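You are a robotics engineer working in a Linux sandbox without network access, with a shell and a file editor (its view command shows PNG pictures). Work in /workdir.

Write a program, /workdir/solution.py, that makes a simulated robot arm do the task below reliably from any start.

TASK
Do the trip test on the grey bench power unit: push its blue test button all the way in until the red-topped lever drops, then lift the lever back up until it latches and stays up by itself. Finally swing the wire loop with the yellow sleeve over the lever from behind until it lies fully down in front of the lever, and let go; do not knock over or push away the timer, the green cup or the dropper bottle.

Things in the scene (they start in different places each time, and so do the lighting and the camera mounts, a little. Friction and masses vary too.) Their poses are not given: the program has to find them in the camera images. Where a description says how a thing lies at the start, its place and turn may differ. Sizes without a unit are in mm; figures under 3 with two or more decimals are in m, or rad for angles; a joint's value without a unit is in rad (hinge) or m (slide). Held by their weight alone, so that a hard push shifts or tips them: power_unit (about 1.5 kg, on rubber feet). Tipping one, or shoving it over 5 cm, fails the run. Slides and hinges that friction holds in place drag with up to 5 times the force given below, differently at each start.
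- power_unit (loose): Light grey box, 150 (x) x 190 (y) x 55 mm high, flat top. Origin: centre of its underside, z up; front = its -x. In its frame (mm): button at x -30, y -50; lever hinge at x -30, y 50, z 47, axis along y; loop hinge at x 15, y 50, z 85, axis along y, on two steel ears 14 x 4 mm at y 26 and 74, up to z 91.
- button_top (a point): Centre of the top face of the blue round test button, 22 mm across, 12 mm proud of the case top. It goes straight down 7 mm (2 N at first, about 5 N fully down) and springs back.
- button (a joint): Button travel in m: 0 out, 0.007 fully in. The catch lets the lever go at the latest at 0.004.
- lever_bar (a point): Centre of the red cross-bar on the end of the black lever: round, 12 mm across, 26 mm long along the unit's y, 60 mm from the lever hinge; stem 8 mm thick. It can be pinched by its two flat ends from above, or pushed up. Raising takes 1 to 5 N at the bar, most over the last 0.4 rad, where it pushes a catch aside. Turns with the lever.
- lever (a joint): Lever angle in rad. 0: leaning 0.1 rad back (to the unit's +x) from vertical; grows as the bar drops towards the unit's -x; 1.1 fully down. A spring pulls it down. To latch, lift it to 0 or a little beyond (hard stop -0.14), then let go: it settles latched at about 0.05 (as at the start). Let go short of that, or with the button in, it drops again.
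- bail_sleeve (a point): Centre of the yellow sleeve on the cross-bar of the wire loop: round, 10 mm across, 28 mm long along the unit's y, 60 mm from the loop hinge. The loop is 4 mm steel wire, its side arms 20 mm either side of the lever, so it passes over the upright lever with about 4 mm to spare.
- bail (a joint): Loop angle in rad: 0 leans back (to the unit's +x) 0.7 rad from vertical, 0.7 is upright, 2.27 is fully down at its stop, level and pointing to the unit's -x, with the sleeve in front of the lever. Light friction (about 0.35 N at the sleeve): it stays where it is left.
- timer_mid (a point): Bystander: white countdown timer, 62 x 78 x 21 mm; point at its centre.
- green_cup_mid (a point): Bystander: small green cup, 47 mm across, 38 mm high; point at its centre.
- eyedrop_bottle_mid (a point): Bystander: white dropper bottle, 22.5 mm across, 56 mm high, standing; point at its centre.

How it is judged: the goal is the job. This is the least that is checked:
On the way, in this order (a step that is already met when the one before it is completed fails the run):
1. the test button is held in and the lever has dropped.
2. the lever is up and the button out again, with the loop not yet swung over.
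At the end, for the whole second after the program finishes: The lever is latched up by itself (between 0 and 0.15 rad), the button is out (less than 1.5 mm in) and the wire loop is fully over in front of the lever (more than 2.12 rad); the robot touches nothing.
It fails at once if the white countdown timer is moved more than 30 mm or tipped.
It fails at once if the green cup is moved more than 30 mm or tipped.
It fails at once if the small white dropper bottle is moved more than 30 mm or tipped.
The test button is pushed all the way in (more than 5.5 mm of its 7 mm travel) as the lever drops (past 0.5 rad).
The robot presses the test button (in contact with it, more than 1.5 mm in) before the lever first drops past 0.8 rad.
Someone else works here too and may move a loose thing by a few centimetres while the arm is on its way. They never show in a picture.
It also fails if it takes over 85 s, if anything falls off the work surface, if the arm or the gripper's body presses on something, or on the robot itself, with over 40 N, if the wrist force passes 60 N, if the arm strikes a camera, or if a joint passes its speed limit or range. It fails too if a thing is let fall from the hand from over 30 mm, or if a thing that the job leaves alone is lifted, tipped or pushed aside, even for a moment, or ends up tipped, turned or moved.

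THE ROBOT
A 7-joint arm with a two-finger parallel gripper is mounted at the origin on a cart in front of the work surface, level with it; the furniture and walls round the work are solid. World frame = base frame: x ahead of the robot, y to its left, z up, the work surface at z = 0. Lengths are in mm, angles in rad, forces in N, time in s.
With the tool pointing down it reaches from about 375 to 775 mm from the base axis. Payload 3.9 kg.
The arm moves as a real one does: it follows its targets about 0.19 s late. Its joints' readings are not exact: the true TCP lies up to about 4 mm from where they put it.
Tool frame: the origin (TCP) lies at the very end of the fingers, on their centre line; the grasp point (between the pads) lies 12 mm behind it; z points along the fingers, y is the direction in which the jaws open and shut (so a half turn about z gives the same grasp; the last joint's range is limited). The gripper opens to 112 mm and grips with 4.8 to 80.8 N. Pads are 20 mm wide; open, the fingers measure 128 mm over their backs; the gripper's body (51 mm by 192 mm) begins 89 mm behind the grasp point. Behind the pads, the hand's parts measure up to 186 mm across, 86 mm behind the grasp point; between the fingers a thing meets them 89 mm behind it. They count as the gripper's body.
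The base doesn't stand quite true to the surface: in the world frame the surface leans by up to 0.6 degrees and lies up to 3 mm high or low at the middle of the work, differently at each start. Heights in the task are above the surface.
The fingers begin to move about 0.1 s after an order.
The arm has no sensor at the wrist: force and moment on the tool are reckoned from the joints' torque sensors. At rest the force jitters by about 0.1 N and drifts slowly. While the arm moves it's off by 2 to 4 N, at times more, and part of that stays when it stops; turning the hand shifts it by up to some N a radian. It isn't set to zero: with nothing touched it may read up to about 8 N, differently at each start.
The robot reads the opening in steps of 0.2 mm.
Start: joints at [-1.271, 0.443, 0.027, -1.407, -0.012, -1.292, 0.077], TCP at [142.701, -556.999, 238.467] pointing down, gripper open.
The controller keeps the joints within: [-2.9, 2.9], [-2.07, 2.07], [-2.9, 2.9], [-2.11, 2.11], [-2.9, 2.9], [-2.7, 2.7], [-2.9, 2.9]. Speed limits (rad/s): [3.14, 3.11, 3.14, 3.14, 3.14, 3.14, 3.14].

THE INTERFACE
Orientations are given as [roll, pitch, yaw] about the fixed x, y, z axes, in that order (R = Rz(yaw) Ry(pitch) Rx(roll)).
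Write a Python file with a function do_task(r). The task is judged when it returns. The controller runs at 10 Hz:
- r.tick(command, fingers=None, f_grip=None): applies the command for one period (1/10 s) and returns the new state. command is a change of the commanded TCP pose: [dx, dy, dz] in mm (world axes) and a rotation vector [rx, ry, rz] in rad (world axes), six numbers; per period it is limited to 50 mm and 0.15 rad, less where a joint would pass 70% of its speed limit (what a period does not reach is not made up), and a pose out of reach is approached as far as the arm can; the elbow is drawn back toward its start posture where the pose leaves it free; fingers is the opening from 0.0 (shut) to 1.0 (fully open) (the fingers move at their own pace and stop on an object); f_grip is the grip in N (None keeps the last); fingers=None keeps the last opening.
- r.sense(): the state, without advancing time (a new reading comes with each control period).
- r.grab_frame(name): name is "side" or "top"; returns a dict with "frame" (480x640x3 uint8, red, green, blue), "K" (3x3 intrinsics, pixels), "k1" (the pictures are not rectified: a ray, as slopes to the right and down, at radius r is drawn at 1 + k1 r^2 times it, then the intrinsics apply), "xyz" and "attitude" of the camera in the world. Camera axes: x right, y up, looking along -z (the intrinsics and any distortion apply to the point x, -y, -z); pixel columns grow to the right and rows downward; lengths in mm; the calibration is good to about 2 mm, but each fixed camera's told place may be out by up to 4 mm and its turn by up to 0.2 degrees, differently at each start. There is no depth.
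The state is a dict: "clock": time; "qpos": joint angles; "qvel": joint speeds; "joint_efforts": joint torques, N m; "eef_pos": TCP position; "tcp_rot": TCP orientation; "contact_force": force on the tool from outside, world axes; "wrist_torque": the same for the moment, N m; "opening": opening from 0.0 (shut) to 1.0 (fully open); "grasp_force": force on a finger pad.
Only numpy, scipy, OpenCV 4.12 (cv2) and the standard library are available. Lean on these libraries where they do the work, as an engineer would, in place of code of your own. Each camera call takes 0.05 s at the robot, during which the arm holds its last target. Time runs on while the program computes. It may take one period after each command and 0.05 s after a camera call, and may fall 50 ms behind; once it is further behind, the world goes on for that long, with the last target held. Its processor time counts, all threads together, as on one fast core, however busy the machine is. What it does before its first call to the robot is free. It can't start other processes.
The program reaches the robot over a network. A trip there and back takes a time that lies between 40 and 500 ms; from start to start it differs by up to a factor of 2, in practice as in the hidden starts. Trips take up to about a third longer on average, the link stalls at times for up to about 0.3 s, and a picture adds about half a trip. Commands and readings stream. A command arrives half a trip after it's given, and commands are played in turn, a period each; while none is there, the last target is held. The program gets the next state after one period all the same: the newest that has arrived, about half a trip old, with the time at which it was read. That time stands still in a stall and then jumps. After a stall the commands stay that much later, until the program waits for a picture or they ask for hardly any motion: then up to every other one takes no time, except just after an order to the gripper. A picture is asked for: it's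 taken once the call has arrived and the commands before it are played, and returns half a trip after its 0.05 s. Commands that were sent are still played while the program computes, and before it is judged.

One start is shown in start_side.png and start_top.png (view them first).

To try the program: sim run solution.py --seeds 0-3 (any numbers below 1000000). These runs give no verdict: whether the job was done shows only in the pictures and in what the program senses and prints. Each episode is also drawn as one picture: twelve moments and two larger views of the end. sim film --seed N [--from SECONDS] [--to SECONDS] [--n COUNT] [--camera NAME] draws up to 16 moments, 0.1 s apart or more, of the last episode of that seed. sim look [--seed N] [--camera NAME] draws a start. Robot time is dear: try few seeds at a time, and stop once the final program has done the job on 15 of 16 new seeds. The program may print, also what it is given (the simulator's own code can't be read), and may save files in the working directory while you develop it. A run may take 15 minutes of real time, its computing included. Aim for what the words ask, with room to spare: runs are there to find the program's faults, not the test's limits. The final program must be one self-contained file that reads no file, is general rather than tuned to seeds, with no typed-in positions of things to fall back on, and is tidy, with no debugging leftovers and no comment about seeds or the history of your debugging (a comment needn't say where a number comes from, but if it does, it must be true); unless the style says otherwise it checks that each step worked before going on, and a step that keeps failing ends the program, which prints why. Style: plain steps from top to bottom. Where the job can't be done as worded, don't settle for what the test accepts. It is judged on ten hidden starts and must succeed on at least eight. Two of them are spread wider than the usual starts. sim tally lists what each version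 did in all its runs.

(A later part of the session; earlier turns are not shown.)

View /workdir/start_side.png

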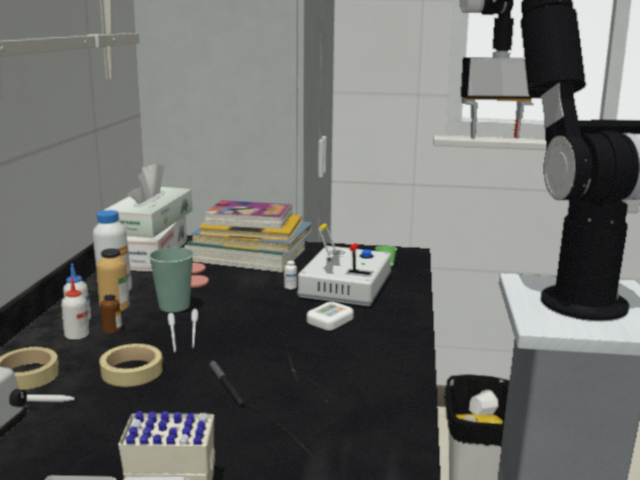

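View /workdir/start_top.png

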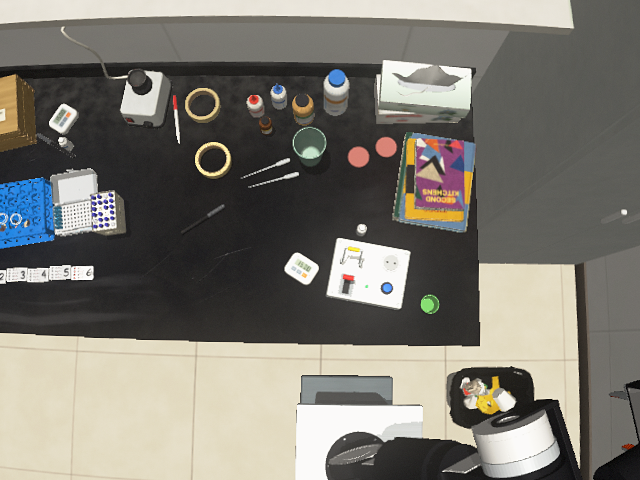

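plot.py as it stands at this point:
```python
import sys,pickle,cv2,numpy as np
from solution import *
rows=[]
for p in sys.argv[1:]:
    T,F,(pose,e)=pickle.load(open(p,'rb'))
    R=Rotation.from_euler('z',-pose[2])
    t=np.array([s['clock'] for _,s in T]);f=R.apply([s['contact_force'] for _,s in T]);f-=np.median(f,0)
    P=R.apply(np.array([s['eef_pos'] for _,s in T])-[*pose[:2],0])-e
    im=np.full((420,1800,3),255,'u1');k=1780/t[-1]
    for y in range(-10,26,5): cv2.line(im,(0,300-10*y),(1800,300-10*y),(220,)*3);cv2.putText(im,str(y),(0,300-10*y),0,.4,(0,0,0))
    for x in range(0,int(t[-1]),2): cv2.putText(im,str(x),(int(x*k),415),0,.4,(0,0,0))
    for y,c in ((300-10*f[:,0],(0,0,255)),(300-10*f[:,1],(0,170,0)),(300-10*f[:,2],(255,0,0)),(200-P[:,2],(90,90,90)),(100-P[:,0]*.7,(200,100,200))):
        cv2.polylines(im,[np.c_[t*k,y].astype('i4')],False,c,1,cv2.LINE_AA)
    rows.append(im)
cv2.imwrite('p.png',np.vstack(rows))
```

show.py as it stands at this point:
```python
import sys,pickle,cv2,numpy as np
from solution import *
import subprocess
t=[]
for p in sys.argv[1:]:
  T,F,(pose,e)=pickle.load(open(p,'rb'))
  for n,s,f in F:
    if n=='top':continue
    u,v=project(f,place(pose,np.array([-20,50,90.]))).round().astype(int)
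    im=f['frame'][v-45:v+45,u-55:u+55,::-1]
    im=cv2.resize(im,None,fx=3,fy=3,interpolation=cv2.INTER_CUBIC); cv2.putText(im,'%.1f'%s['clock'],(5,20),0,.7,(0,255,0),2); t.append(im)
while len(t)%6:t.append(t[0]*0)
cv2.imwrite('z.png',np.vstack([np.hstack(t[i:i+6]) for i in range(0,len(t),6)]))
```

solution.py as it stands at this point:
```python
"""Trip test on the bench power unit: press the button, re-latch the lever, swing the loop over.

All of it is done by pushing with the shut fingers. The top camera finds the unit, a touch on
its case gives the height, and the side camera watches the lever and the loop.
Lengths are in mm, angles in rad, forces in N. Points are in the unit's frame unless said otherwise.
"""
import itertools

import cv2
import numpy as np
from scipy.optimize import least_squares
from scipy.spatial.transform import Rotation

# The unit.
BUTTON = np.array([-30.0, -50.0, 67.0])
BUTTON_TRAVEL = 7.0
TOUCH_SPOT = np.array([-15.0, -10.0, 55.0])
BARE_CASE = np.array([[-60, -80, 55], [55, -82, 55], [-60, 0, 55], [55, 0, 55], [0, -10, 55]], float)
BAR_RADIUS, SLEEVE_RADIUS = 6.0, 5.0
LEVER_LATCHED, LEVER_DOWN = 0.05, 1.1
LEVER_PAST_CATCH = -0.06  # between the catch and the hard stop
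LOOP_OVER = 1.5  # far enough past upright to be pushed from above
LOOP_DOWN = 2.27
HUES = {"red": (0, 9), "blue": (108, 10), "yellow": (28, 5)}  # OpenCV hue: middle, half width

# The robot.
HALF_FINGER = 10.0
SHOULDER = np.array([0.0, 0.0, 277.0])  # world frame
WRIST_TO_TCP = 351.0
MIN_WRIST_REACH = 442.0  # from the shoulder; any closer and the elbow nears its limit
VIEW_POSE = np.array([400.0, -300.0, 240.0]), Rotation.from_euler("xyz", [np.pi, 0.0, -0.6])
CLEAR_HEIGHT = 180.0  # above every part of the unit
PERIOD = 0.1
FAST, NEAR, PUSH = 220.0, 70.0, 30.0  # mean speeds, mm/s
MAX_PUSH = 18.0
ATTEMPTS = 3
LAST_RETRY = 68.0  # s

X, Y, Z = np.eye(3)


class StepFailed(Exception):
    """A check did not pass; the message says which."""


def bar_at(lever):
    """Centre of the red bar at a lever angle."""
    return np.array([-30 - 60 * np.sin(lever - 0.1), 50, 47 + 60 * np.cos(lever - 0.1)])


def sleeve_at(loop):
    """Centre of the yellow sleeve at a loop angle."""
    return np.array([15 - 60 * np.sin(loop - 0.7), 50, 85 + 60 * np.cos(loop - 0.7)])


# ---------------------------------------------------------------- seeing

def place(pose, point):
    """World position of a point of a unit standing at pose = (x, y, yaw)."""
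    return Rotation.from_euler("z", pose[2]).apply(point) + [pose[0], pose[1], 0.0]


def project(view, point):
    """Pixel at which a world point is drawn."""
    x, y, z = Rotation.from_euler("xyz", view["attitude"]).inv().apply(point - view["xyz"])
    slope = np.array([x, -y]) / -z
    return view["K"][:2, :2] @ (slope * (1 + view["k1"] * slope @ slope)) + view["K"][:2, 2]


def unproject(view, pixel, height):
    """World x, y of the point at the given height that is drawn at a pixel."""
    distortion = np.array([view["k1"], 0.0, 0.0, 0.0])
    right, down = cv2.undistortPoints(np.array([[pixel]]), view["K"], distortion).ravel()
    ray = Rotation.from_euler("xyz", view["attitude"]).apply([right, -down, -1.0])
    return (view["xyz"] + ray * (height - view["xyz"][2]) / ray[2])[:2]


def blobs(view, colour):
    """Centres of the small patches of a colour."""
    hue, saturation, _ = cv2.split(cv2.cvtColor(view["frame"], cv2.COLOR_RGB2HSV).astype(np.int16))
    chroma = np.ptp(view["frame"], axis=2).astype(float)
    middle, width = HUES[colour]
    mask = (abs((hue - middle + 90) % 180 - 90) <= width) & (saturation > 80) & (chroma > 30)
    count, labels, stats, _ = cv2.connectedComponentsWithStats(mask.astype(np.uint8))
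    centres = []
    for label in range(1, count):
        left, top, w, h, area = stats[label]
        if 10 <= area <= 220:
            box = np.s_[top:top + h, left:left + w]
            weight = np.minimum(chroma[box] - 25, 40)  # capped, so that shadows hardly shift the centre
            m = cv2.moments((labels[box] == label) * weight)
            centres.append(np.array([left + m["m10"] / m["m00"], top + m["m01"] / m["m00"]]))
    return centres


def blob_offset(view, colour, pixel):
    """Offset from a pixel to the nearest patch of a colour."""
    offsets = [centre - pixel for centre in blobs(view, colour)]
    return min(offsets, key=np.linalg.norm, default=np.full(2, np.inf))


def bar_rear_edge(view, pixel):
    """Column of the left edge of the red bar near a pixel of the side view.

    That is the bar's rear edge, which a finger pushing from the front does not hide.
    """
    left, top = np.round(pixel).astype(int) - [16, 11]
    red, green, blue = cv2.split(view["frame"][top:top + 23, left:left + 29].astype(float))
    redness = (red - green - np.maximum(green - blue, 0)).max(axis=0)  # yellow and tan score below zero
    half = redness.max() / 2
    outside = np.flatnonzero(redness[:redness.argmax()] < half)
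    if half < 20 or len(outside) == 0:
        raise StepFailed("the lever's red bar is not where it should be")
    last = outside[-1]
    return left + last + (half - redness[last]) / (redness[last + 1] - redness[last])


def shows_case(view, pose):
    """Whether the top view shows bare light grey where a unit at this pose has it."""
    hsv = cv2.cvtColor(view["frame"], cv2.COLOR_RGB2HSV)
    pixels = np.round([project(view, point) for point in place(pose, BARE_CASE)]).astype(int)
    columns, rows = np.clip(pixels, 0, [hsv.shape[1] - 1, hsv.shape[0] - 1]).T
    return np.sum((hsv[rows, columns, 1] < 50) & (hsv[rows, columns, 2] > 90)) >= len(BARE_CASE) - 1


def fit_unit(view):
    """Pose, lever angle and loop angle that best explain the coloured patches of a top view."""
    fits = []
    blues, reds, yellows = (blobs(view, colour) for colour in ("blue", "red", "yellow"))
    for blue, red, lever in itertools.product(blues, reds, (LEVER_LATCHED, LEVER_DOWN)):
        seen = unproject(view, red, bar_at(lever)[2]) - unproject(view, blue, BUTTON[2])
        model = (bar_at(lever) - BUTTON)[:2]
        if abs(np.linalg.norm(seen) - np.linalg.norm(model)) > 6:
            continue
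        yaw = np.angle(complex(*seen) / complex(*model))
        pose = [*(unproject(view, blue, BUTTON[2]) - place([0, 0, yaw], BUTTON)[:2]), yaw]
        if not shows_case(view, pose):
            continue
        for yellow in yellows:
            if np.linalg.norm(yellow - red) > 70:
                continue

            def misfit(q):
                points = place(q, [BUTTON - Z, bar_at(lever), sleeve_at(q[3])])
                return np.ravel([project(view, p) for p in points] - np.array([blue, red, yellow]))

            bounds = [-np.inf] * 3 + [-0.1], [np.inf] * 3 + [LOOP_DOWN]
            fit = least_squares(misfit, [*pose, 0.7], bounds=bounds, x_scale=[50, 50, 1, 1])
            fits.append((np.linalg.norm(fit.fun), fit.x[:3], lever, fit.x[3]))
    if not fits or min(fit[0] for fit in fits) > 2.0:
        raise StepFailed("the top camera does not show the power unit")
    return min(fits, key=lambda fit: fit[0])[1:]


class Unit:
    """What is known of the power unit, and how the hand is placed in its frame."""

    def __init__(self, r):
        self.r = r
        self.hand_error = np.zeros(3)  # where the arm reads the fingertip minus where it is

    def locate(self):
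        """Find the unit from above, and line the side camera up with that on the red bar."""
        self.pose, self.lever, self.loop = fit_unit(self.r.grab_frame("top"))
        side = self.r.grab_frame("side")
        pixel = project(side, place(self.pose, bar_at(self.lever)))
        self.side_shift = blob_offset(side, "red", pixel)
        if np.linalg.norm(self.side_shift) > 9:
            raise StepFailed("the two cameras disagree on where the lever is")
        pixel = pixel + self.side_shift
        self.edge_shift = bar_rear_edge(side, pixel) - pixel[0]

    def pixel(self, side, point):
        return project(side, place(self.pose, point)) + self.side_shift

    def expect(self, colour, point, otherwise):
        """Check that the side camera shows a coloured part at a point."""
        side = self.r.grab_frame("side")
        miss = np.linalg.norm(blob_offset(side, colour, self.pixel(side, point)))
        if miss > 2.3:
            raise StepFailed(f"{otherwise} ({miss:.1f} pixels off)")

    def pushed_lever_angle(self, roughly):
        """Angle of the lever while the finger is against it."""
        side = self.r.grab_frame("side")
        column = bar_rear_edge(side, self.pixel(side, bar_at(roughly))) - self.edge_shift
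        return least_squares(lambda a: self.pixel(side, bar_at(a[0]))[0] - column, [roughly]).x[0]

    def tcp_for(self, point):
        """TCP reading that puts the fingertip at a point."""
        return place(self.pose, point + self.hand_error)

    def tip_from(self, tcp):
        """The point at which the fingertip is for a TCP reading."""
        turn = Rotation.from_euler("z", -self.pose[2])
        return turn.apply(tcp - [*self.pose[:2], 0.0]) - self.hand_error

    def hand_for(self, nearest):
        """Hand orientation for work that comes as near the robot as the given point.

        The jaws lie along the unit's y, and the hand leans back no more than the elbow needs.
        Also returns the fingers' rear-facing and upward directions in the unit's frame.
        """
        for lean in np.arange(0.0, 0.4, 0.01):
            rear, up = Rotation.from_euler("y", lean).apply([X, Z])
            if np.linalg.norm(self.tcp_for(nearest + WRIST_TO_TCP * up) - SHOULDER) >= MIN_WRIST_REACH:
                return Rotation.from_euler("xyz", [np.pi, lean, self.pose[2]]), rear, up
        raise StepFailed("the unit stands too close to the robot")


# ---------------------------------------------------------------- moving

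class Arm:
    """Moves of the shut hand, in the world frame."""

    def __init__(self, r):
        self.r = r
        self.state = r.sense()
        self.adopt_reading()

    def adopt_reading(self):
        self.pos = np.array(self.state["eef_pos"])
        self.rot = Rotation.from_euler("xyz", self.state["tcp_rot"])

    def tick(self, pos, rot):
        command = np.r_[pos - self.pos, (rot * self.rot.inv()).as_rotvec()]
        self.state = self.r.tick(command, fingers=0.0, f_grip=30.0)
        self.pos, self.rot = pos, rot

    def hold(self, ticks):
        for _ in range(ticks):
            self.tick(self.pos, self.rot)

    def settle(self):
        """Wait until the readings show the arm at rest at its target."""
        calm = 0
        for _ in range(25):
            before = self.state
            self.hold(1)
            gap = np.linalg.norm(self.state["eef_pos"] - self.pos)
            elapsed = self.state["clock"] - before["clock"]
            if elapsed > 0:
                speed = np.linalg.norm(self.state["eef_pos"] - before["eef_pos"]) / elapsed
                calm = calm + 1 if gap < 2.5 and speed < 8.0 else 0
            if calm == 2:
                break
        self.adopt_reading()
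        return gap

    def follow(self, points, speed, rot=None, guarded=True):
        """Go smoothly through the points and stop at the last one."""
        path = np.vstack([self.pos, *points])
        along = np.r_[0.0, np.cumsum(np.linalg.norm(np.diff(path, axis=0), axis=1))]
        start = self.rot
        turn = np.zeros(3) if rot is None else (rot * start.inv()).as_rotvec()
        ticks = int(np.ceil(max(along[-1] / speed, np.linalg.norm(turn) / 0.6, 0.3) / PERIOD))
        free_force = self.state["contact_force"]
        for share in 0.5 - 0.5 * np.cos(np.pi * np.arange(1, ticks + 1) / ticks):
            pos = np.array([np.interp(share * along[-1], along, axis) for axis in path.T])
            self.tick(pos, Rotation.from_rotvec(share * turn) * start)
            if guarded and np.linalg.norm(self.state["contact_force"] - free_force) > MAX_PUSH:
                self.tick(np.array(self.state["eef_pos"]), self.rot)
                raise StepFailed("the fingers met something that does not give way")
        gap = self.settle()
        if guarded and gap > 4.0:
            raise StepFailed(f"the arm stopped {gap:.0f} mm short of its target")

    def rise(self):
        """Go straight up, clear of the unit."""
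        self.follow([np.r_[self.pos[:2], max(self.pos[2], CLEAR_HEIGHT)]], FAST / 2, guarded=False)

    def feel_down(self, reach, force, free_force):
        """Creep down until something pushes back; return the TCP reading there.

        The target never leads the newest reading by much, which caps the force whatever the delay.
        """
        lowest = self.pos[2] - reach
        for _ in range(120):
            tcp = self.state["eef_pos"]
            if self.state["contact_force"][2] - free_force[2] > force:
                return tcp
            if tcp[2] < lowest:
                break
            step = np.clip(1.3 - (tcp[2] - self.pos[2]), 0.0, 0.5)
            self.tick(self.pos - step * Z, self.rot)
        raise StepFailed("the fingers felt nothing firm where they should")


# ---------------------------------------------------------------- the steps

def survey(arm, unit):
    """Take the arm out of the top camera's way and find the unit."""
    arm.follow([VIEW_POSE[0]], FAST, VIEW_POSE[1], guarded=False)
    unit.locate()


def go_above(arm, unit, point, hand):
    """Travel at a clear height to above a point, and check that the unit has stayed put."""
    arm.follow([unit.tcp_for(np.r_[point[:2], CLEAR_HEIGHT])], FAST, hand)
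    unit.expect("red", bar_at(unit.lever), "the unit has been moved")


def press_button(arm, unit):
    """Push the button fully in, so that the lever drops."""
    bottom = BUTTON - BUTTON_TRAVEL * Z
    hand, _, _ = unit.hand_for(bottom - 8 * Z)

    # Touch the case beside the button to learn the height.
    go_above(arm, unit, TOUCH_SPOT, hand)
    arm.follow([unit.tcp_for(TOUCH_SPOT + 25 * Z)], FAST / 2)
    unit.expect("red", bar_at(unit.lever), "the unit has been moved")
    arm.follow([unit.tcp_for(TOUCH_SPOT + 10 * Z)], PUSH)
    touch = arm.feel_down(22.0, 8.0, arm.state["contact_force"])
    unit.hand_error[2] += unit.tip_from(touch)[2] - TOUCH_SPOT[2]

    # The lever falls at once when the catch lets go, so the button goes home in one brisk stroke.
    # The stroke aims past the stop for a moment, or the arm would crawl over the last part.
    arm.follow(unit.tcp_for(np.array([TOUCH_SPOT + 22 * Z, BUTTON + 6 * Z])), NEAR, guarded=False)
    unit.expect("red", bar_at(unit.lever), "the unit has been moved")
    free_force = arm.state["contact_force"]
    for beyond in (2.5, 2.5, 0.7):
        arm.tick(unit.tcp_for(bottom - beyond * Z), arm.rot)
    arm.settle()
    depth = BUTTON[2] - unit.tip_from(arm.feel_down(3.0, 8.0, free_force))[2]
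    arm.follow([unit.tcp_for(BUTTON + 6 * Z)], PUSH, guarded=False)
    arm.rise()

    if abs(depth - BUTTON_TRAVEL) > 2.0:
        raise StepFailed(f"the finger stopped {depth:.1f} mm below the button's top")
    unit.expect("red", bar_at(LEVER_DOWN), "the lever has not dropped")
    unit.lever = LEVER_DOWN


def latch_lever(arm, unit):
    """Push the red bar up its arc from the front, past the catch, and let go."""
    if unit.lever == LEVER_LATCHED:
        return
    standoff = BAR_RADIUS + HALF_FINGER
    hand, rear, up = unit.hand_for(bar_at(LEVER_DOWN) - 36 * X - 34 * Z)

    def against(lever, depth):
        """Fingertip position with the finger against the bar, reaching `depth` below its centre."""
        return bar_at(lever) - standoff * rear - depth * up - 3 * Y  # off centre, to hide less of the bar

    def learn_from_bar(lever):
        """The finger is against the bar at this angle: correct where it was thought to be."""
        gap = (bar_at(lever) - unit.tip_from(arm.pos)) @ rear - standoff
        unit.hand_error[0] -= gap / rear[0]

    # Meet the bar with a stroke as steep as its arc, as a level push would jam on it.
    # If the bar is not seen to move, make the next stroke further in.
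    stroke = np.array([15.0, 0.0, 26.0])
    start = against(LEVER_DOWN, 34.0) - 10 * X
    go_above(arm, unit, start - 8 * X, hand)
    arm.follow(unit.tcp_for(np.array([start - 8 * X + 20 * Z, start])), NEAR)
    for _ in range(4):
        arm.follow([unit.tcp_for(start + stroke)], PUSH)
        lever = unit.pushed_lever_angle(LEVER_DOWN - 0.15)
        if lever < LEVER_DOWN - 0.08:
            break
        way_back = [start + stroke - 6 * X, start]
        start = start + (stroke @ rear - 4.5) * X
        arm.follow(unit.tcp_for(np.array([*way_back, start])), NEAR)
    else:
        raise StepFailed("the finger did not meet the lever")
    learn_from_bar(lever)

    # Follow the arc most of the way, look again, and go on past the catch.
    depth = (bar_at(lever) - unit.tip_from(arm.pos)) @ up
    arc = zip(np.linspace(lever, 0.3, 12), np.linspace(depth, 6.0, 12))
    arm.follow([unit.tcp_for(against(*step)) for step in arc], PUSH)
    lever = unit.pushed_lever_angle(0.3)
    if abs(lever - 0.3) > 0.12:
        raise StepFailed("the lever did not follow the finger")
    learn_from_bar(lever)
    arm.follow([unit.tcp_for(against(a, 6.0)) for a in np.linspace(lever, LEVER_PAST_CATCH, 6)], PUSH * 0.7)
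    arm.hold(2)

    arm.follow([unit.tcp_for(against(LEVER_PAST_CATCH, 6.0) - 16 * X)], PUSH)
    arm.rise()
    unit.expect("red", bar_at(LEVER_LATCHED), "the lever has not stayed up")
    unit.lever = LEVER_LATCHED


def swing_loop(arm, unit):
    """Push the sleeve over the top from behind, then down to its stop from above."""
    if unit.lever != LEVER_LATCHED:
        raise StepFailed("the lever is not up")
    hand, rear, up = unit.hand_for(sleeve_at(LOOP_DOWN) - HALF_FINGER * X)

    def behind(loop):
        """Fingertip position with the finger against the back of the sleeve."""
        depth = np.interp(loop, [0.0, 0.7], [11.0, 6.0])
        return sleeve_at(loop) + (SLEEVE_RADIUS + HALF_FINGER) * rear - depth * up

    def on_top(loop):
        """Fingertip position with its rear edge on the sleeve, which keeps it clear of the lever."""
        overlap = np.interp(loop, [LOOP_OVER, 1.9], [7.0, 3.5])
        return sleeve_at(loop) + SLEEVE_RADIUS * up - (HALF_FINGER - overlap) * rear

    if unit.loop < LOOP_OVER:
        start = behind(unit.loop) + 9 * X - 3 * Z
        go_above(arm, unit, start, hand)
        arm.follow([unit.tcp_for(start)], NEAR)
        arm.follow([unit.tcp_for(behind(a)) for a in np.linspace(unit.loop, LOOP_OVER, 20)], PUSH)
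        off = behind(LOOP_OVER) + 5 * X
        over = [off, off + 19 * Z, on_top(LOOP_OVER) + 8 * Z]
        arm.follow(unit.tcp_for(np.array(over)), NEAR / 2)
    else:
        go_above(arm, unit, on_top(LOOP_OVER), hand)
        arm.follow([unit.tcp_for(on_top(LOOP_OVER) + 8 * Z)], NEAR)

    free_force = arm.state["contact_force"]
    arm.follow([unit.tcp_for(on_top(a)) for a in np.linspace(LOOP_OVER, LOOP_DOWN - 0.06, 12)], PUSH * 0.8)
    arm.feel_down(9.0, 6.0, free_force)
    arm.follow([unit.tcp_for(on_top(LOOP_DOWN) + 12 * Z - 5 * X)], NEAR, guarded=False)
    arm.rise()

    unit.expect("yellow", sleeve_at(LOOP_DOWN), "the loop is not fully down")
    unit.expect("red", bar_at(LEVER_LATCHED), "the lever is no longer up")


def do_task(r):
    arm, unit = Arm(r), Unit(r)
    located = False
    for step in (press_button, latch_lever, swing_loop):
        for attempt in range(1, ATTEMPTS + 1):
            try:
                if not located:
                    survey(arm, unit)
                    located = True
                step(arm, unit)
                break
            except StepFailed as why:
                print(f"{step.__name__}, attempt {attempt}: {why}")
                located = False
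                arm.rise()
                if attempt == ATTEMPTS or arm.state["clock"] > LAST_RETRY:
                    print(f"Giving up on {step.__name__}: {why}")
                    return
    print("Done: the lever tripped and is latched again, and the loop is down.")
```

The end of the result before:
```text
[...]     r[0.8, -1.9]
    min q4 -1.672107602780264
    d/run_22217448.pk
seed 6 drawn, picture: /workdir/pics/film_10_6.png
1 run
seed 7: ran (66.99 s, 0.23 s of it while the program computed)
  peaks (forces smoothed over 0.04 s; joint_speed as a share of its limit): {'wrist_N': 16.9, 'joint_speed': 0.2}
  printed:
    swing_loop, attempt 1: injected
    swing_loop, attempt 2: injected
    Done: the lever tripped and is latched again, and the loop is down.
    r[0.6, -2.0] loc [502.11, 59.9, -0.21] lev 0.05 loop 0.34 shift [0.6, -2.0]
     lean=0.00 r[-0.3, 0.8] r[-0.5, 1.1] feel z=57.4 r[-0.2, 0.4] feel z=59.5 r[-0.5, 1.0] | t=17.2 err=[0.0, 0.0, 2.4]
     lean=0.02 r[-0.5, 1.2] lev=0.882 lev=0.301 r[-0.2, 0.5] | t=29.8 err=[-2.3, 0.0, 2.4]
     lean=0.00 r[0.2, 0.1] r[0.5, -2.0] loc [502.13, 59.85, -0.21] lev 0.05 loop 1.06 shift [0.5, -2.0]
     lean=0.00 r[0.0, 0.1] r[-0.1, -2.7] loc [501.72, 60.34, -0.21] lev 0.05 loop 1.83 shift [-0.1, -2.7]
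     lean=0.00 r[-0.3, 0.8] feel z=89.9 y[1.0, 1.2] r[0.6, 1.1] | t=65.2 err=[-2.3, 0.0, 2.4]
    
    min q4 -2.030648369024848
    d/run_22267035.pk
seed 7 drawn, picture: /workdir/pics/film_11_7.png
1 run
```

```bash
cd /workdir; sed -i 's/_n\b/_cnt/g' inj.py; cat solution.py inj.py rec.py > t.py && sim run t.py --seeds 6;  cat solution.py rec.py > t.py && sim run t.py --seeds 100-107 | tee log1.txt
```

```text
seed 6: ran (68.81 s, 0.28 s of it while the program computed)
  peaks (forces smoothed over 0.04 s; joint_speed as a share of its limit): {'wrist_N': 18.88, 'joint_speed': 0.31}
  printed:
    press_button, attempt 1: the unit has been moved (6.4 pixels off)
    latch_lever, attempt 1: injected
    Done: the lever tripped and is latched again, and the loop is down.
    r[0.8, -1.9] loc [572.03, 124.93, 0.05] lev 0.05 loop -0.03 shift [0.8, -1.9]
     lean=0.00 r[4.9, -4.2] r[0.7, -1.9] loc [566.96, 100.15, 0.05] lev 0.05 loop -0.02 shift [0.7, -1.9]
     lean=0.00 r[-0.0, 0.2] r[0.3, 1.0] feel z=59.0 r[-0.2, 0.5] feel z=59.9 r[0.5, 1.2] | t=24.4 err=[0.0, 0.0, 4.0]
     lean=0.00 r[0.7, 1.0] lev=0.961 r[1.2, -1.1] loc [566.62, 100.37, 0.05] lev 1.1 loop -0.03 shift [1.2, -1.1]
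     lean=0.00 r[-0.1, 0.1] lev=0.962 lev=0.302 r[-0.7, -0.9] | t=51.4 err=[0.3, 0.0, 4.0]
     lean=0.00 r[-0.7, -0.7] feel z=89.8 y[-0.4, -1.4] r[-0.7, -0.9] | t=67.0 err=[0.3, 0.0, 4.0]
    
    min q4 -1.9242929669544886
    d/run_22324039.pk
seed 6 drawn, picture: /workdir/pics/film_12_6.png
1 run
seed 100: ran (50.63 s, 0.08 s of it while the program computed)
  peaks (forces smoothed over 0.04 s; joint_speed as a share of its limit): {'wrist_N': 14.41, 'joint_speed': 0.25}
  printed:
    Done: the lever tripped and is latched again, and the loop is down.
    r[-3.2, 1.3] loc [550.36, 165.36, 0.07] lev 0.05 loop 0.35 shift [-3.2, 1.3]
     lean=0.00 r[0.0, 0.0] r[0.5, 0.8] feel z=56.1 r[0.1, 0.0] feel z=60.0 r[0.9, 0.2] | t=17.4 err=[0.0, 0.0, 1.1]
     lean=0.00 r[0.9, 0.4] lev=1.067 lev=0.824 lev=0.293 r[0.0, 0.1] | t=33.5 err=[4.3, 0.0, 1.1]
     lean=0.00 r[0.1, 0.8] feel z=89.6 y[0.3, -0.6] r[0.0, 0.1] | t=48.7 err=[4.3, 0.0, 1.1]
    
    min q4 -1.896968806122111
    d/run_22373426.pk
seed 101: ran (50.36 s, 0.07 s of it while the program computed)
  peaks (forces smoothed over 0.04 s; joint_speed as a share of its limit): {'wrist_N': 25.5, 'joint_speed': 0.25}
  printed:
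    Done: the lever tripped and is latched again, and the loop is down.
    r[0.3, -1.0] loc [545.12, 119.78, 0.47] lev 0.05 loop 0.13 shift [0.3, -1.0]
     lean=0.00 r[-0.0, -0.0] r[0.1, 0.5] feel z=54.7 r[0.1, 0.3] feel z=59.8 r[-0.2, 0.3] | t=19.7 err=[0.0, 0.0, -0.3]
     lean=0.00 r[-0.1, 0.8] lev=0.968 lev=0.306 r[0.0, 0.5] | t=32.8 err=[1.0, 0.0, -0.3]
     lean=0.00 r[-0.0, 0.0] feel z=88.8 y[-0.4, -0.4] r[0.1, 0.5] | t=48.5 err=[1.0, 0.0, -0.3]
    
    min q4 -2.0082933558013907
    d/run_22370466.pk
seed 102: ran (47.75 s, 0.07 s of it while the program computed)
  peaks (forces smoothed over 0.04 s; joint_speed as a share of its limit): {'wrist_N': 16.33, 'joint_speed': 0.24}
  printed:
    Done: the lever tripped and is latched again, and the loop is down.
    r[2.1, -2.9] loc [543.7, 88.17, 0.26] lev 0.05 loop 0.32 shift [2.1, -2.9]
     lean=0.00 r[0.0, 0.1] r[0.3, 0.9] feel z=54.8 r[0.2, 0.4] feel z=59.7 r[0.1, 0.4] | t=19.2 err=[0.0, 0.0, -0.2]
     lean=0.00 r[0.0, 0.2] lev=0.855 lev=0.301 r[0.0, -0.0] | t=31.7 err=[-3.8, 0.0, -0.2]
     lean=0.00 r[0.3, 1.0] feel z=89.6 y[-0.2, -0.3] r[0.0, -0.0] | t=46.1 err=[-3.8, 0.0, -0.2]
    
    min q4 -2.0137067593649727
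    d/run_22366654.pk
seed 103: ran (49.95 s, 0.08 s of it while the program computed)
  peaks (forces smoothed over 0.04 s; joint_speed as a share of its limit): {'wrist_N': 16.18, 'joint_speed': 0.15}
  printed:
    Done: the lever tripped and is latched again, and the loop is down.
    r[0.5, -0.1] loc [472.46, -82.47, 0.3] lev 0.05 loop 0.10 shift [0.5, -0.1]
     lean=0.00 r[0.3, 0.3] r[0.2, 0.2] feel z=53.6 r[0.0, 0.2] feel z=60.0 r[-0.0, 0.3] | t=17.7 err=[0.0, 0.0, -1.4]
     lean=0.25 r[0.0, 0.6] lev=1.074 lev=1.001 lev=0.286 r[0.2, 0.6] | t=32.8 err=[-1.2, 0.0, -1.4]
     lean=0.02 r[0.2, 0.2] feel z=89.6 y[-0.5, -0.4] r[0.4, 0.7] | t=48.2 err=[-1.2, 0.0, -1.4]
    
    min q4 -2.0441835838087066
    d/run_22371526.pk
seed 104: ran (50.96 s, 0.07 s of it while the program computed)
  peaks (forces smoothed over 0.04 s; joint_speed as a share of its limit): {'wrist_N': 13.54, 'joint_speed': 0.24}
  printed:
    Done: the lever tripped and is latched again, and the loop is down.
    r[-1.3, -2.2] loc [486.5, 212.92, -0.03] lev 0.05 loop 0.13 shift [-1.3, -2.2]
     lean=0.00 r[0.1, 0.6] r[-0.0, 1.2] feel z=56.9 r[-0.1, 0.6] feel z=59.8 r[0.4, 1.0] | t=17.9 err=[0.0, 0.0, 1.9]
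     lean=0.00 r[0.6, 0.6] lev=1.050 lev=0.804 lev=0.315 r[0.0, -0.0] | t=33.8 err=[4.7, 0.0, 1.9]
     lean=0.00 r[-0.0, -0.0] feel z=90.0 y[0.3, -0.6] r[0.0, 0.0] | t=49.1 err=[4.7, 0.0, 1.9]
    
    min q4 -1.9555906643534928
    d/run_22405704.pk
seed 105: ran (45.67 s, 0.07 s of it while the program computed)
  peaks (forces smoothed over 0.04 s; joint_speed as a share of its limit): {'wrist_N': 18.9, 'joint_speed': 0.25}
  printed:
    Done: the lever tripped and is latched again, and the loop is down.
    r[2.9, -4.4] loc [543.85, 135.81, -0.27] lev 0.05 loop 0.13 shift [2.9, -4.4]
     lean=0.00 r[-0.1, 0.6] r[-0.1, 0.8] feel z=59.5 r[-0.0, 0.1] feel z=59.9 r[-0.4, 0.2] | t=16.3 err=[0.0, 0.0, 4.5]
     lean=0.00 r[-0.6, 0.7] lev=0.844 lev=0.318 r[-0.1, 0.0] | t=29.2 err=[-2.7, 0.0, 4.5]
     lean=0.00 r[0.2, 0.1] feel z=89.7 y[0.4, 0.2] r[-0.0, 0.1] | t=43.9 err=[-2.7, 0.0, 4.5]
    
    min q4 -1.8541085422415025
    d/run_22411118.pk
seed 106: ran (51.33 s, 0.07 s of it while the program computed)
  peaks (forces smoothed over 0.04 s; joint_speed as a share of its limit): {'wrist_N': 18.51, 'joint_speed': 0.24}
  printed:
    Done: the lever tripped and is latched again, and the loop is down.
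    r[-2.4, -1.1] loc [534.11, 64.65, -0.0] lev 0.05 loop 0.30 shift [-2.4, -1.1]
     lean=0.00 r[-0.0, 0.1] r[0.4, 0.4] feel z=56.1 r[-0.0, 0.1] feel z=59.6 r[0.9, 0.8] | t=18.2 err=[0.0, 0.0, 1.1]
     lean=0.00 r[0.8, 0.7] lev=1.088 lev=0.803 lev=0.314 r[0.0, 0.1] | t=34.4 err=[5.2, 0.0, 1.1]
     lean=0.00 r[-0.1, 0.2] feel z=89.7 y[0.6, -0.4] r[0.0, 0.1] | t=49.5 err=[5.2, 0.0, 1.1]
    
    min q4 -2.012294521543608
    d/run_22411518.pk
seed 107: ran (49.04 s, 0.07 s of it while the program computed)
  peaks (forces smoothed over 0.04 s; joint_speed as a share of its limit): {'wrist_N': 11.55, 'joint_speed': 0.28}
  printed:
    Done: the lever tripped and is latched again, and the loop is down.
    r[-1.2, 1.6] loc [525.69, 162.79, 0.38] lev 0.05 loop 0.07 shift [-1.2, 1.6]
     lean=0.00 r[0.1, 0.1] r[0.3, 0.3] feel z=56.3 r[-0.0, 0.2] feel z=60.0 r[0.1, -0.4] | t=18.1 err=[0.0, 0.0, 1.3]
     lean=0.00 r[-0.0, -0.5] lev=0.929 lev=0.326 r[0.0, 0.0] | t=31.2 err=[0.5, 0.0, 1.3]
     lean=0.00 r[0.2, 0.1] feel z=89.4 y[-0.1, -1.5] r[-0.0, -0.0] | t=47.2 err=[0.5, 0.0, 1.3]
    
    min q4 -2.0119438647509407
    d/run_22411600.pk
seed 100 drawn, picture: /workdir/pics/film_20_100.png
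seed 101 drawn, picture: /workdir/pics/film_20_101.png
seed 102 drawn, picture: /workdir/pics/film_20_102.png
seed 103 drawn, picture: /workdir/pics/film_20_103.png
seed 104 drawn, picture: /workdir/pics/film_20_104.png
seed 105 drawn, picture: /workdir/pics/film_20_105.png
seed 106 drawn, picture: /workdir/pics/film_20_106.png
seed 107 drawn, picture: /workdir/pics/film_20_107.png
8 run
```

```bash
cd /workdir; python3 - <<'E'
s=open('solution.py').read()
def rep(a,b):
    global s
    assert s.count(a)==1,a
    s=s.replace(a,b)
rep("np.arange(0.0, 0.4, 0.01)","np.arange(0.0, 0.45, 0.01)")
rep("MIN_WRIST_REACH = 442.0","MIN_WRIST_REACH = 438.0")
rep("start = against(LEVER_DOWN, 34.0) - 10 * X\n","start = against(LEVER_DOWN, 34.0) - 8 * X\n")
rep("go_above(arm, unit, start - 8 * X, hand)","go_above(arm, unit, start - 9 * X, hand)")
rep("[start - 8 * X + 20 * Z, start]","[start - 9 * X + 20 * Z, start]")
rep("for _ in range(4):","for _ in range(6):")
rep("start + (stroke @ rear - 4.5) * X","start + max(0.7 * stroke @ rear, 3.0) * X")
open('solution.py','w').write(s)
E
(cat solution.py; echo "MIN_WRIST_REACH=482.0"; cat rec.py) > t.py; sim run t.py --seeds 103 | tee log2.txt; python3 plot.py d/run_22370466.pk d/run_22371526.pk $(grep -o 'd/run.*pk' log2.txt); python3 show.py $(grep -o 'd/run.*pk' log2.txt)
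```

View /workdir/p.png

View /workdir/z.png

```text
seed 103: ran (52.44 s, 0.08 s of it while the program computed)
  peaks (forces smoothed over 0.04 s; joint_speed as a share of its limit): {'wrist_N': 16.18, 'joint_speed': 0.15}
  printed:
    Done: the lever tripped and is latched again, and the loop is down.
    r[0.5, -0.1] loc [472.46, -82.47, 0.3] lev 0.05 loop 0.10 shift [0.5, -0.1]
     lean=0.00 r[0.3, 0.3] r[0.2, 0.2] feel z=53.6 r[0.0, 0.2] feel z=60.0 r[-0.0, 0.3] | t=17.7 err=[0.0, 0.0, -1.4]
     lean=0.38 r[-0.0, 0.6] lev=1.076 lev=1.073 lev=0.947 lev=0.300 r[0.2, 0.6] | t=35.7 err=[-1.0, 0.0, -1.4]
     lean=0.16 r[0.2, 0.2] feel z=90.5 y[-0.5, -0.4] r[0.2, 0.4] | t=50.8 err=[-1.0, 0.0, -1.4]
    
    min q4 -1.9501151289905518
    d/run_22499279.pk
seed 103 drawn, picture: /workdir/pics/film_21_103.png
1 run
```

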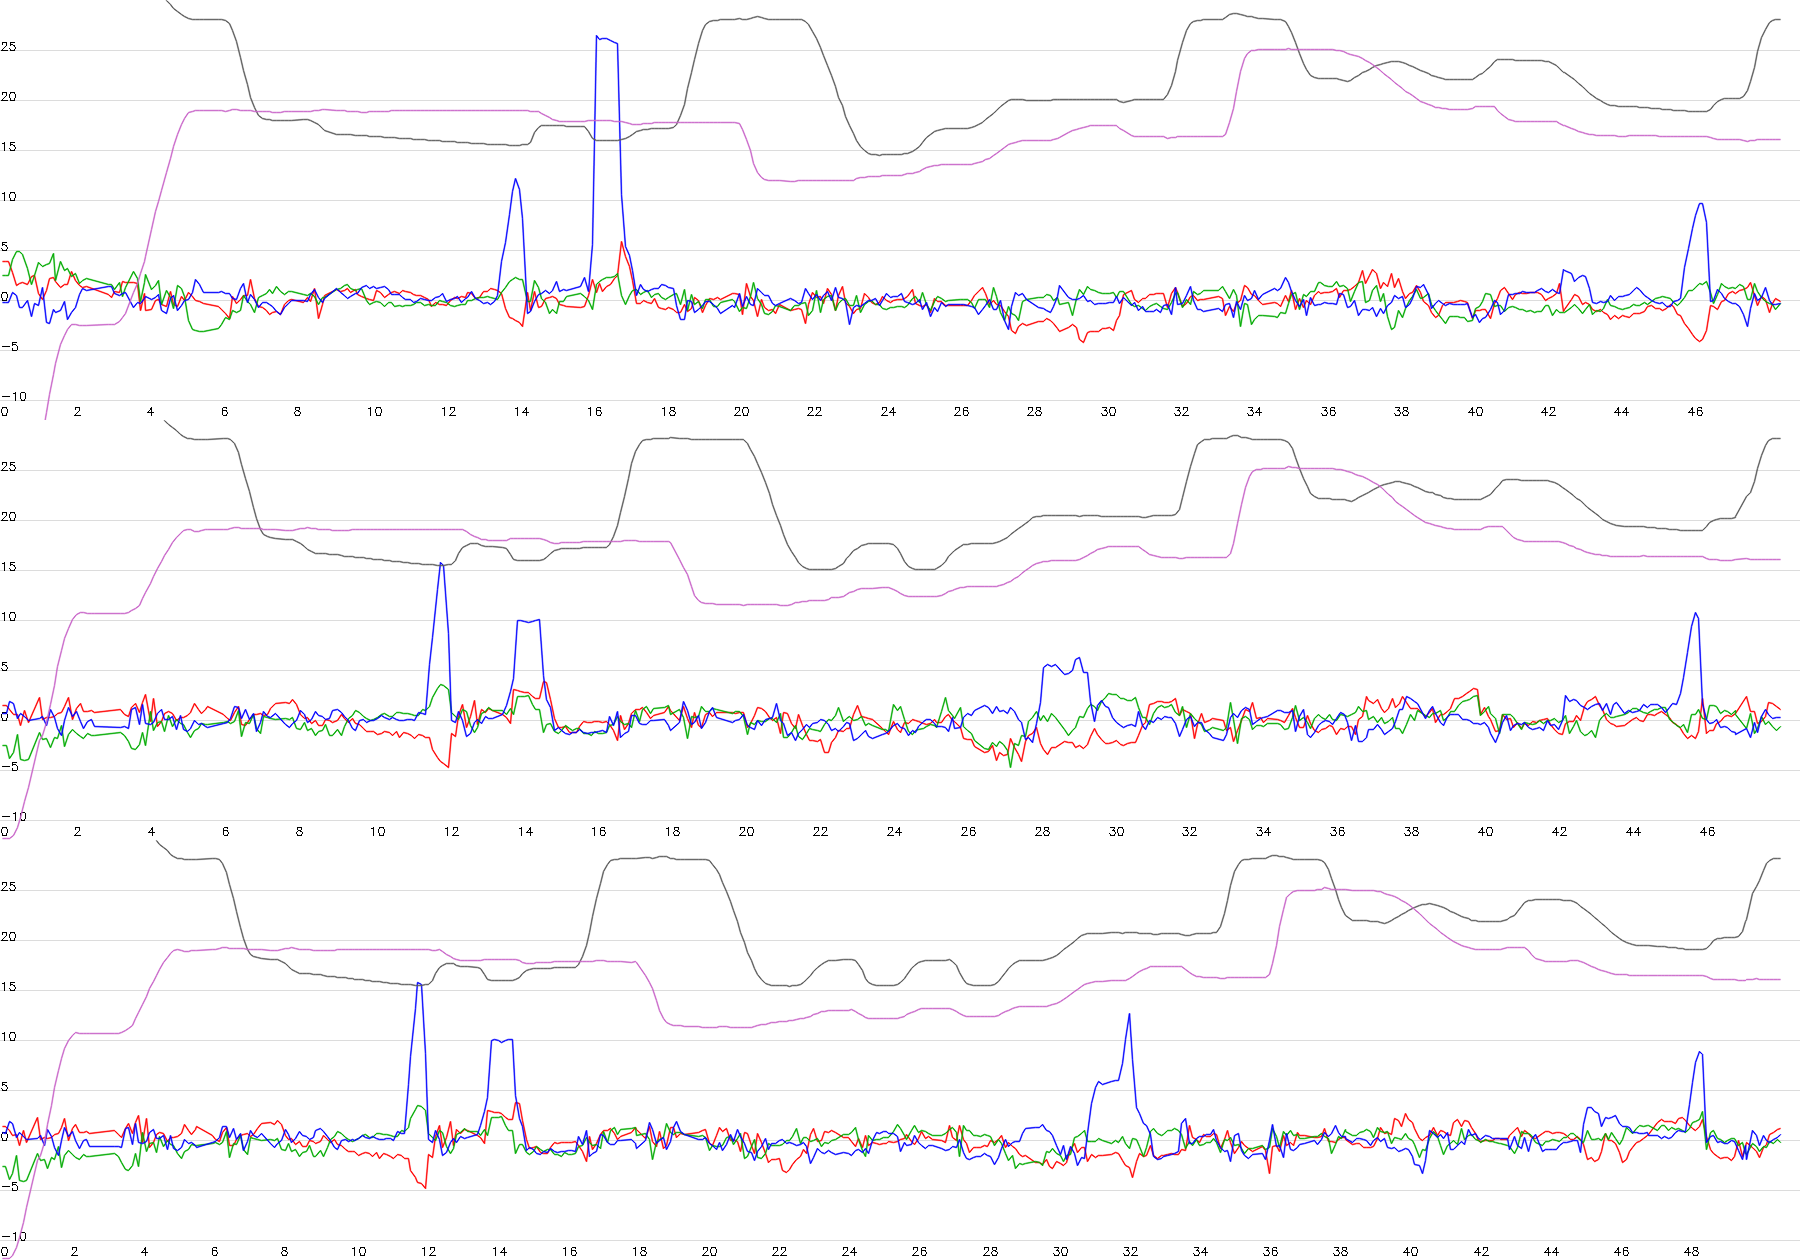

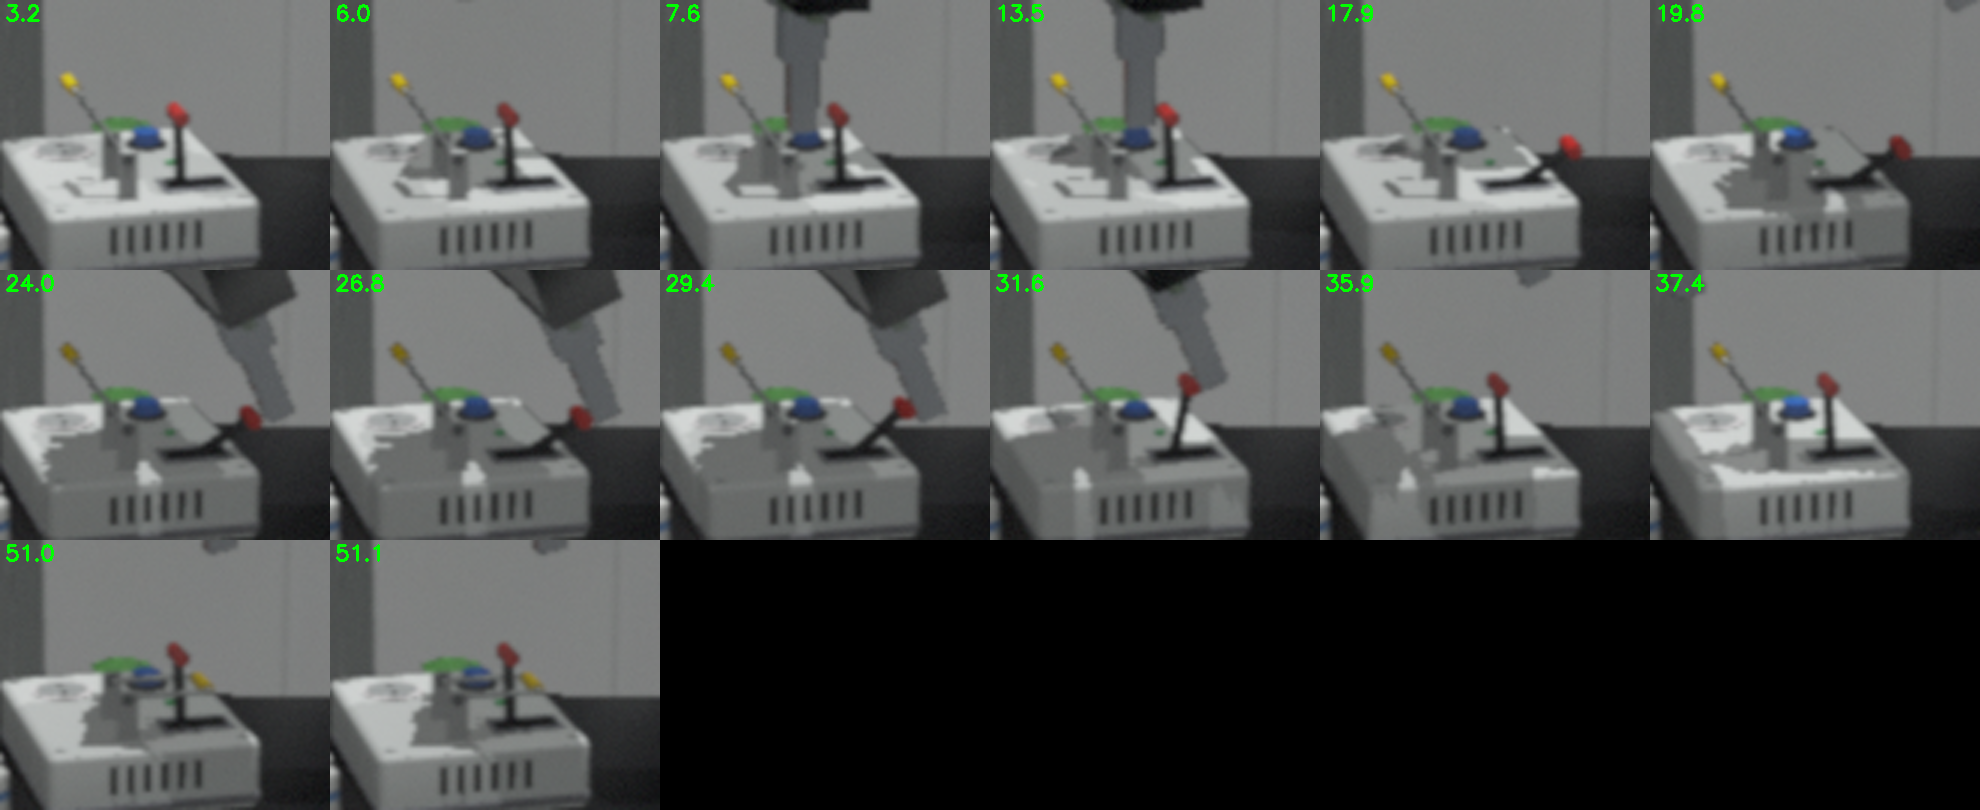

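```bash
cd /workdir; python3 - <<'E'
s=open('solution.py').read()
def rep(a,b):
    global s
    assert s.count(a)==1,a
    s=s.replace(a,b)
rep("(2.5, 2.5, 0.7)","(2.0, 2.0, 0.7)")
rep("LAST_RETRY = 68.0  # s","LAST_RETRY = 63.0  # s; a later retry would not finish in time")
rep("MAX_PUSH = 18.0","MAX_PUSH = 18.0  # a guarded move stops at this change of force")
open('solution.py','w').write(s)
E
sed -n '/^# -* the steps/,$p' solution.py; sim run solution.py --seeds 200-207 | tee log3.txt
```

```text
# ---------------------------------------------------------------- the steps

def survey(arm, unit):
    """Take the arm out of the top camera's way and find the unit."""
    arm.follow([VIEW_POSE[0]], FAST, VIEW_POSE[1], guarded=False)
    unit.locate()


def go_above(arm, unit, point, hand):
    """Travel at a clear height to above a point, and check that the unit has stayed put."""
    arm.follow([unit.tcp_for(np.r_[point[:2], CLEAR_HEIGHT])], FAST, hand)
    unit.expect("red", bar_at(unit.lever), "the unit has been moved")


def press_button(arm, unit):
    """Push the button fully in, so that the lever drops."""
    bottom = BUTTON - BUTTON_TRAVEL * Z
    hand, _, _ = unit.hand_for(bottom - 8 * Z)

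    # Touch the case beside the button to learn the height.
    go_above(arm, unit, TOUCH_SPOT, hand)
    arm.follow([unit.tcp_for(TOUCH_SPOT + 25 * Z)], FAST / 2)
    unit.expect("red", bar_at(unit.lever), "the unit has been moved")
    arm.follow([unit.tcp_for(TOUCH_SPOT + 10 * Z)], PUSH)
    touch = arm.feel_down(22.0, 8.0, arm.state["contact_force"])
    unit.hand_error[2] += unit.tip_from(touch)[2] - TOUCH_SPOT[2]

    # The lever falls at once when the catch lets go, so the button goes home in one brisk stroke.
    # The stroke aims past the stop for a moment, or the arm would crawl over the last part.
    arm.follow(unit.tcp_for(np.array([TOUCH_SPOT + 22 * Z, BUTTON + 6 * Z])), NEAR, guarded=False)
    unit.expect("red", bar_at(unit.lever), "the unit has been moved")
    free_force = arm.state["contact_force"]
    for beyond in (2.0, 2.0, 0.7):
        arm.tick(unit.tcp_for(bottom - beyond * Z), arm.rot)
    arm.settle()
    depth = BUTTON[2] - unit.tip_from(arm.feel_down(3.0, 8.0, free_force))[2]
    arm.follow([unit.tcp_for(BUTTON + 6 * Z)], PUSH, guarded=False)
    arm.rise()

    if abs(depth - BUTTON_TRAVEL) > 2.0:
        raise StepFailed(f"the finger stopped {depth:.1f} mm below the button's top")
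    unit.expect("red", bar_at(LEVER_DOWN), "the lever has not dropped")
    unit.lever = LEVER_DOWN


def latch_lever(arm, unit):
    """Push the red bar up its arc from the front, past the catch, and let go."""
    if unit.lever == LEVER_LATCHED:
        return
    standoff = BAR_RADIUS + HALF_FINGER
    hand, rear, up = unit.hand_for(bar_at(LEVER_DOWN) - 36 * X - 34 * Z)

    def against(lever, depth):
        """Fingertip position with the finger against the bar, reaching `depth` below its centre."""
        return bar_at(lever) - standoff * rear - depth * up - 3 * Y  # off centre, to hide less of the bar

    def learn_from_bar(lever):
        """The finger is against the bar at this angle: correct where it was thought to be."""
        gap = (bar_at(lever) - unit.tip_from(arm.pos)) @ rear - standoff
        unit.hand_error[0] -= gap / rear[0]

    # Meet the bar with a stroke as steep as its arc, as a level push would jam on it.
    # If the bar is not seen to move, make the next stroke further in.
    stroke = np.array([15.0, 0.0, 26.0])
    start = against(LEVER_DOWN, 34.0) - 8 * X
    go_above(arm, unit, start - 9 * X, hand)
    arm.follow(unit.tcp_for(np.array([start - 9 * X + 20 * Z, start])), NEAR)
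    for _ in range(6):
        arm.follow([unit.tcp_for(start + stroke)], PUSH)
        lever = unit.pushed_lever_angle(LEVER_DOWN - 0.15)
        if lever < LEVER_DOWN - 0.08:
            break
        way_back = [start + stroke - 6 * X, start]
        start = start + max(0.7 * stroke @ rear, 3.0) * X
        arm.follow(unit.tcp_for(np.array([*way_back, start])), NEAR)
    else:
        raise StepFailed("the finger did not meet the lever")
    learn_from_bar(lever)

    # Follow the arc most of the way, look again, and go on past the catch.
    depth = (bar_at(lever) - unit.tip_from(arm.pos)) @ up
    arc = zip(np.linspace(lever, 0.3, 12), np.linspace(depth, 6.0, 12))
    arm.follow([unit.tcp_for(against(*step)) for step in arc], PUSH)
    lever = unit.pushed_lever_angle(0.3)
    if abs(lever - 0.3) > 0.12:
        raise StepFailed("the lever did not follow the finger")
    learn_from_bar(lever)
    arm.follow([unit.tcp_for(against(a, 6.0)) for a in np.linspace(lever, LEVER_PAST_CATCH, 6)], PUSH * 0.7)
    arm.hold(2)

    arm.follow([unit.tcp_for(against(LEVER_PAST_CATCH, 6.0) - 16 * X)], PUSH)
    arm.rise()
    unit.expect("red", bar_at(LEVER_LATCHED), "the lever has not stayed up")
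    unit.lever = LEVER_LATCHED


def swing_loop(arm, unit):
    """Push the sleeve over the top from behind, then down to its stop from above."""
    if unit.lever != LEVER_LATCHED:
        raise StepFailed("the lever is not up")
    hand, rear, up = unit.hand_for(sleeve_at(LOOP_DOWN) - HALF_FINGER * X)

    def behind(loop):
        """Fingertip position with the finger against the back of the sleeve."""
        depth = np.interp(loop, [0.0, 0.7], [11.0, 6.0])
        return sleeve_at(loop) + (SLEEVE_RADIUS + HALF_FINGER) * rear - depth * up

    def on_top(loop):
        """Fingertip position with its rear edge on the sleeve, which keeps it clear of the lever."""
        overlap = np.interp(loop, [LOOP_OVER, 1.9], [7.0, 3.5])
        return sleeve_at(loop) + SLEEVE_RADIUS * up - (HALF_FINGER - overlap) * rear

    if unit.loop < LOOP_OVER:
        start = behind(unit.loop) + 9 * X - 3 * Z
        go_above(arm, unit, start, hand)
        arm.follow([unit.tcp_for(start)], NEAR)
        arm.follow([unit.tcp_for(behind(a)) for a in np.linspace(unit.loop, LOOP_OVER, 20)], PUSH)
        off = behind(LOOP_OVER) + 5 * X
        over = [off, off + 19 * Z, on_top(LOOP_OVER) + 8 * Z]
        arm.follow(unit.tcp_for(np.array(over)), NEAR / 2)
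    else:
        go_above(arm, unit, on_top(LOOP_OVER), hand)
        arm.follow([unit.tcp_for(on_top(LOOP_OVER) + 8 * Z)], NEAR)

    free_force = arm.state["contact_force"]
    arm.follow([unit.tcp_for(on_top(a)) for a in np.linspace(LOOP_OVER, LOOP_DOWN - 0.06, 12)], PUSH * 0.8)
    arm.feel_down(9.0, 6.0, free_force)
    arm.follow([unit.tcp_for(on_top(LOOP_DOWN) + 12 * Z - 5 * X)], NEAR, guarded=False)
    arm.rise()

    unit.expect("yellow", sleeve_at(LOOP_DOWN), "the loop is not fully down")
    unit.expect("red", bar_at(LEVER_LATCHED), "the lever is no longer up")


def do_task(r):
    arm, unit = Arm(r), Unit(r)
    located = False
    for step in (press_button, latch_lever, swing_loop):
        for attempt in range(1, ATTEMPTS + 1):
            try:
                if not located:
                    survey(arm, unit)
                    located = True
                step(arm, unit)
                break
            except StepFailed as why:
                print(f"{step.__name__}, attempt {attempt}: {why}")
                located = False
                arm.rise()
                if attempt == ATTEMPTS or arm.state["clock"] > LAST_RETRY:
                    print(f"Giving up on {step.__name__}: {why}")
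                    return
    print("Done: the lever tripped and is latched again, and the loop is down.")
seed 200: ran (50.12 s)
  peaks (forces smoothed over 0.04 s; joint_speed as a share of its limit): {'wrist_N': 21.05, 'joint_speed': 0.18}
  printed:
    Done: the lever tripped and is latched again, and the loop is down.
seed 201: ran (47.59 s)
  peaks (forces smoothed over 0.04 s; joint_speed as a share of its limit): {'wrist_N': 19.27, 'joint_speed': 0.21}
  printed:
    Done: the lever tripped and is latched again, and the loop is down.
seed 202: ran (48.39 s)
  peaks (forces smoothed over 0.04 s; joint_speed as a share of its limit): {'wrist_N': 17.63, 'joint_speed': 0.17}
  printed:
    Done: the lever tripped and is latched again, and the loop is down.
seed 203: ran (49.28 s)
  peaks (forces smoothed over 0.04 s; joint_speed as a share of its limit): {'wrist_N': 21.29, 'joint_speed': 0.22}
  printed:
    Done: the lever tripped and is latched again, and the loop is down.
seed 204: ran (46.01 s)
  peaks (forces smoothed over 0.04 s; joint_speed as a share of its limit): {'wrist_N': 15.4, 'joint_speed': 0.28}
  printed:
    Done: the lever tripped and is latched again, and the loop is down.
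seed 205: ran (46.75 s)
  peaks (forces smoothed over 0.04 s; joint_speed as a share of its limit): {'wrist_N': 16.88, 'joint_speed': 0.27}
  printed:
    Done: the lever tripped and is latched again, and the loop is down.
seed 206: ran (47.43 s)
  peaks (forces smoothed over 0.04 s; joint_speed as a share of its limit): {'wrist_N': 17.14, 'joint_speed': 0.17}
  printed:
    Done: the lever tripped and is latched again, and the loop is down.
seed 207: ran (49.3 s)
  peaks (forces smoothed over 0.04 s; joint_speed as a share of its limit): {'wrist_N': 16.81, 'joint_speed': 0.19}
  printed:
    Done: the lever tripped and is latched again, and the loop is down.
seed 200 drawn, picture: /workdir/pics/film_29_200.png
seed 201 drawn, picture: /workdir/pics/film_29_201.png
seed 202 drawn, picture: /workdir/pics/film_29_202.png
seed 203 drawn, picture: /workdir/pics/film_29_203.png
seed 204 drawn, picture: /workdir/pics/film_29_204.png
seed 205 drawn, picture: /workdir/pics/film_29_205.png
seed 206 drawn, picture: /workdir/pics/film_29_206.png
seed 207 drawn, picture: /workdir/pics/film_29_207.png
8 run
```

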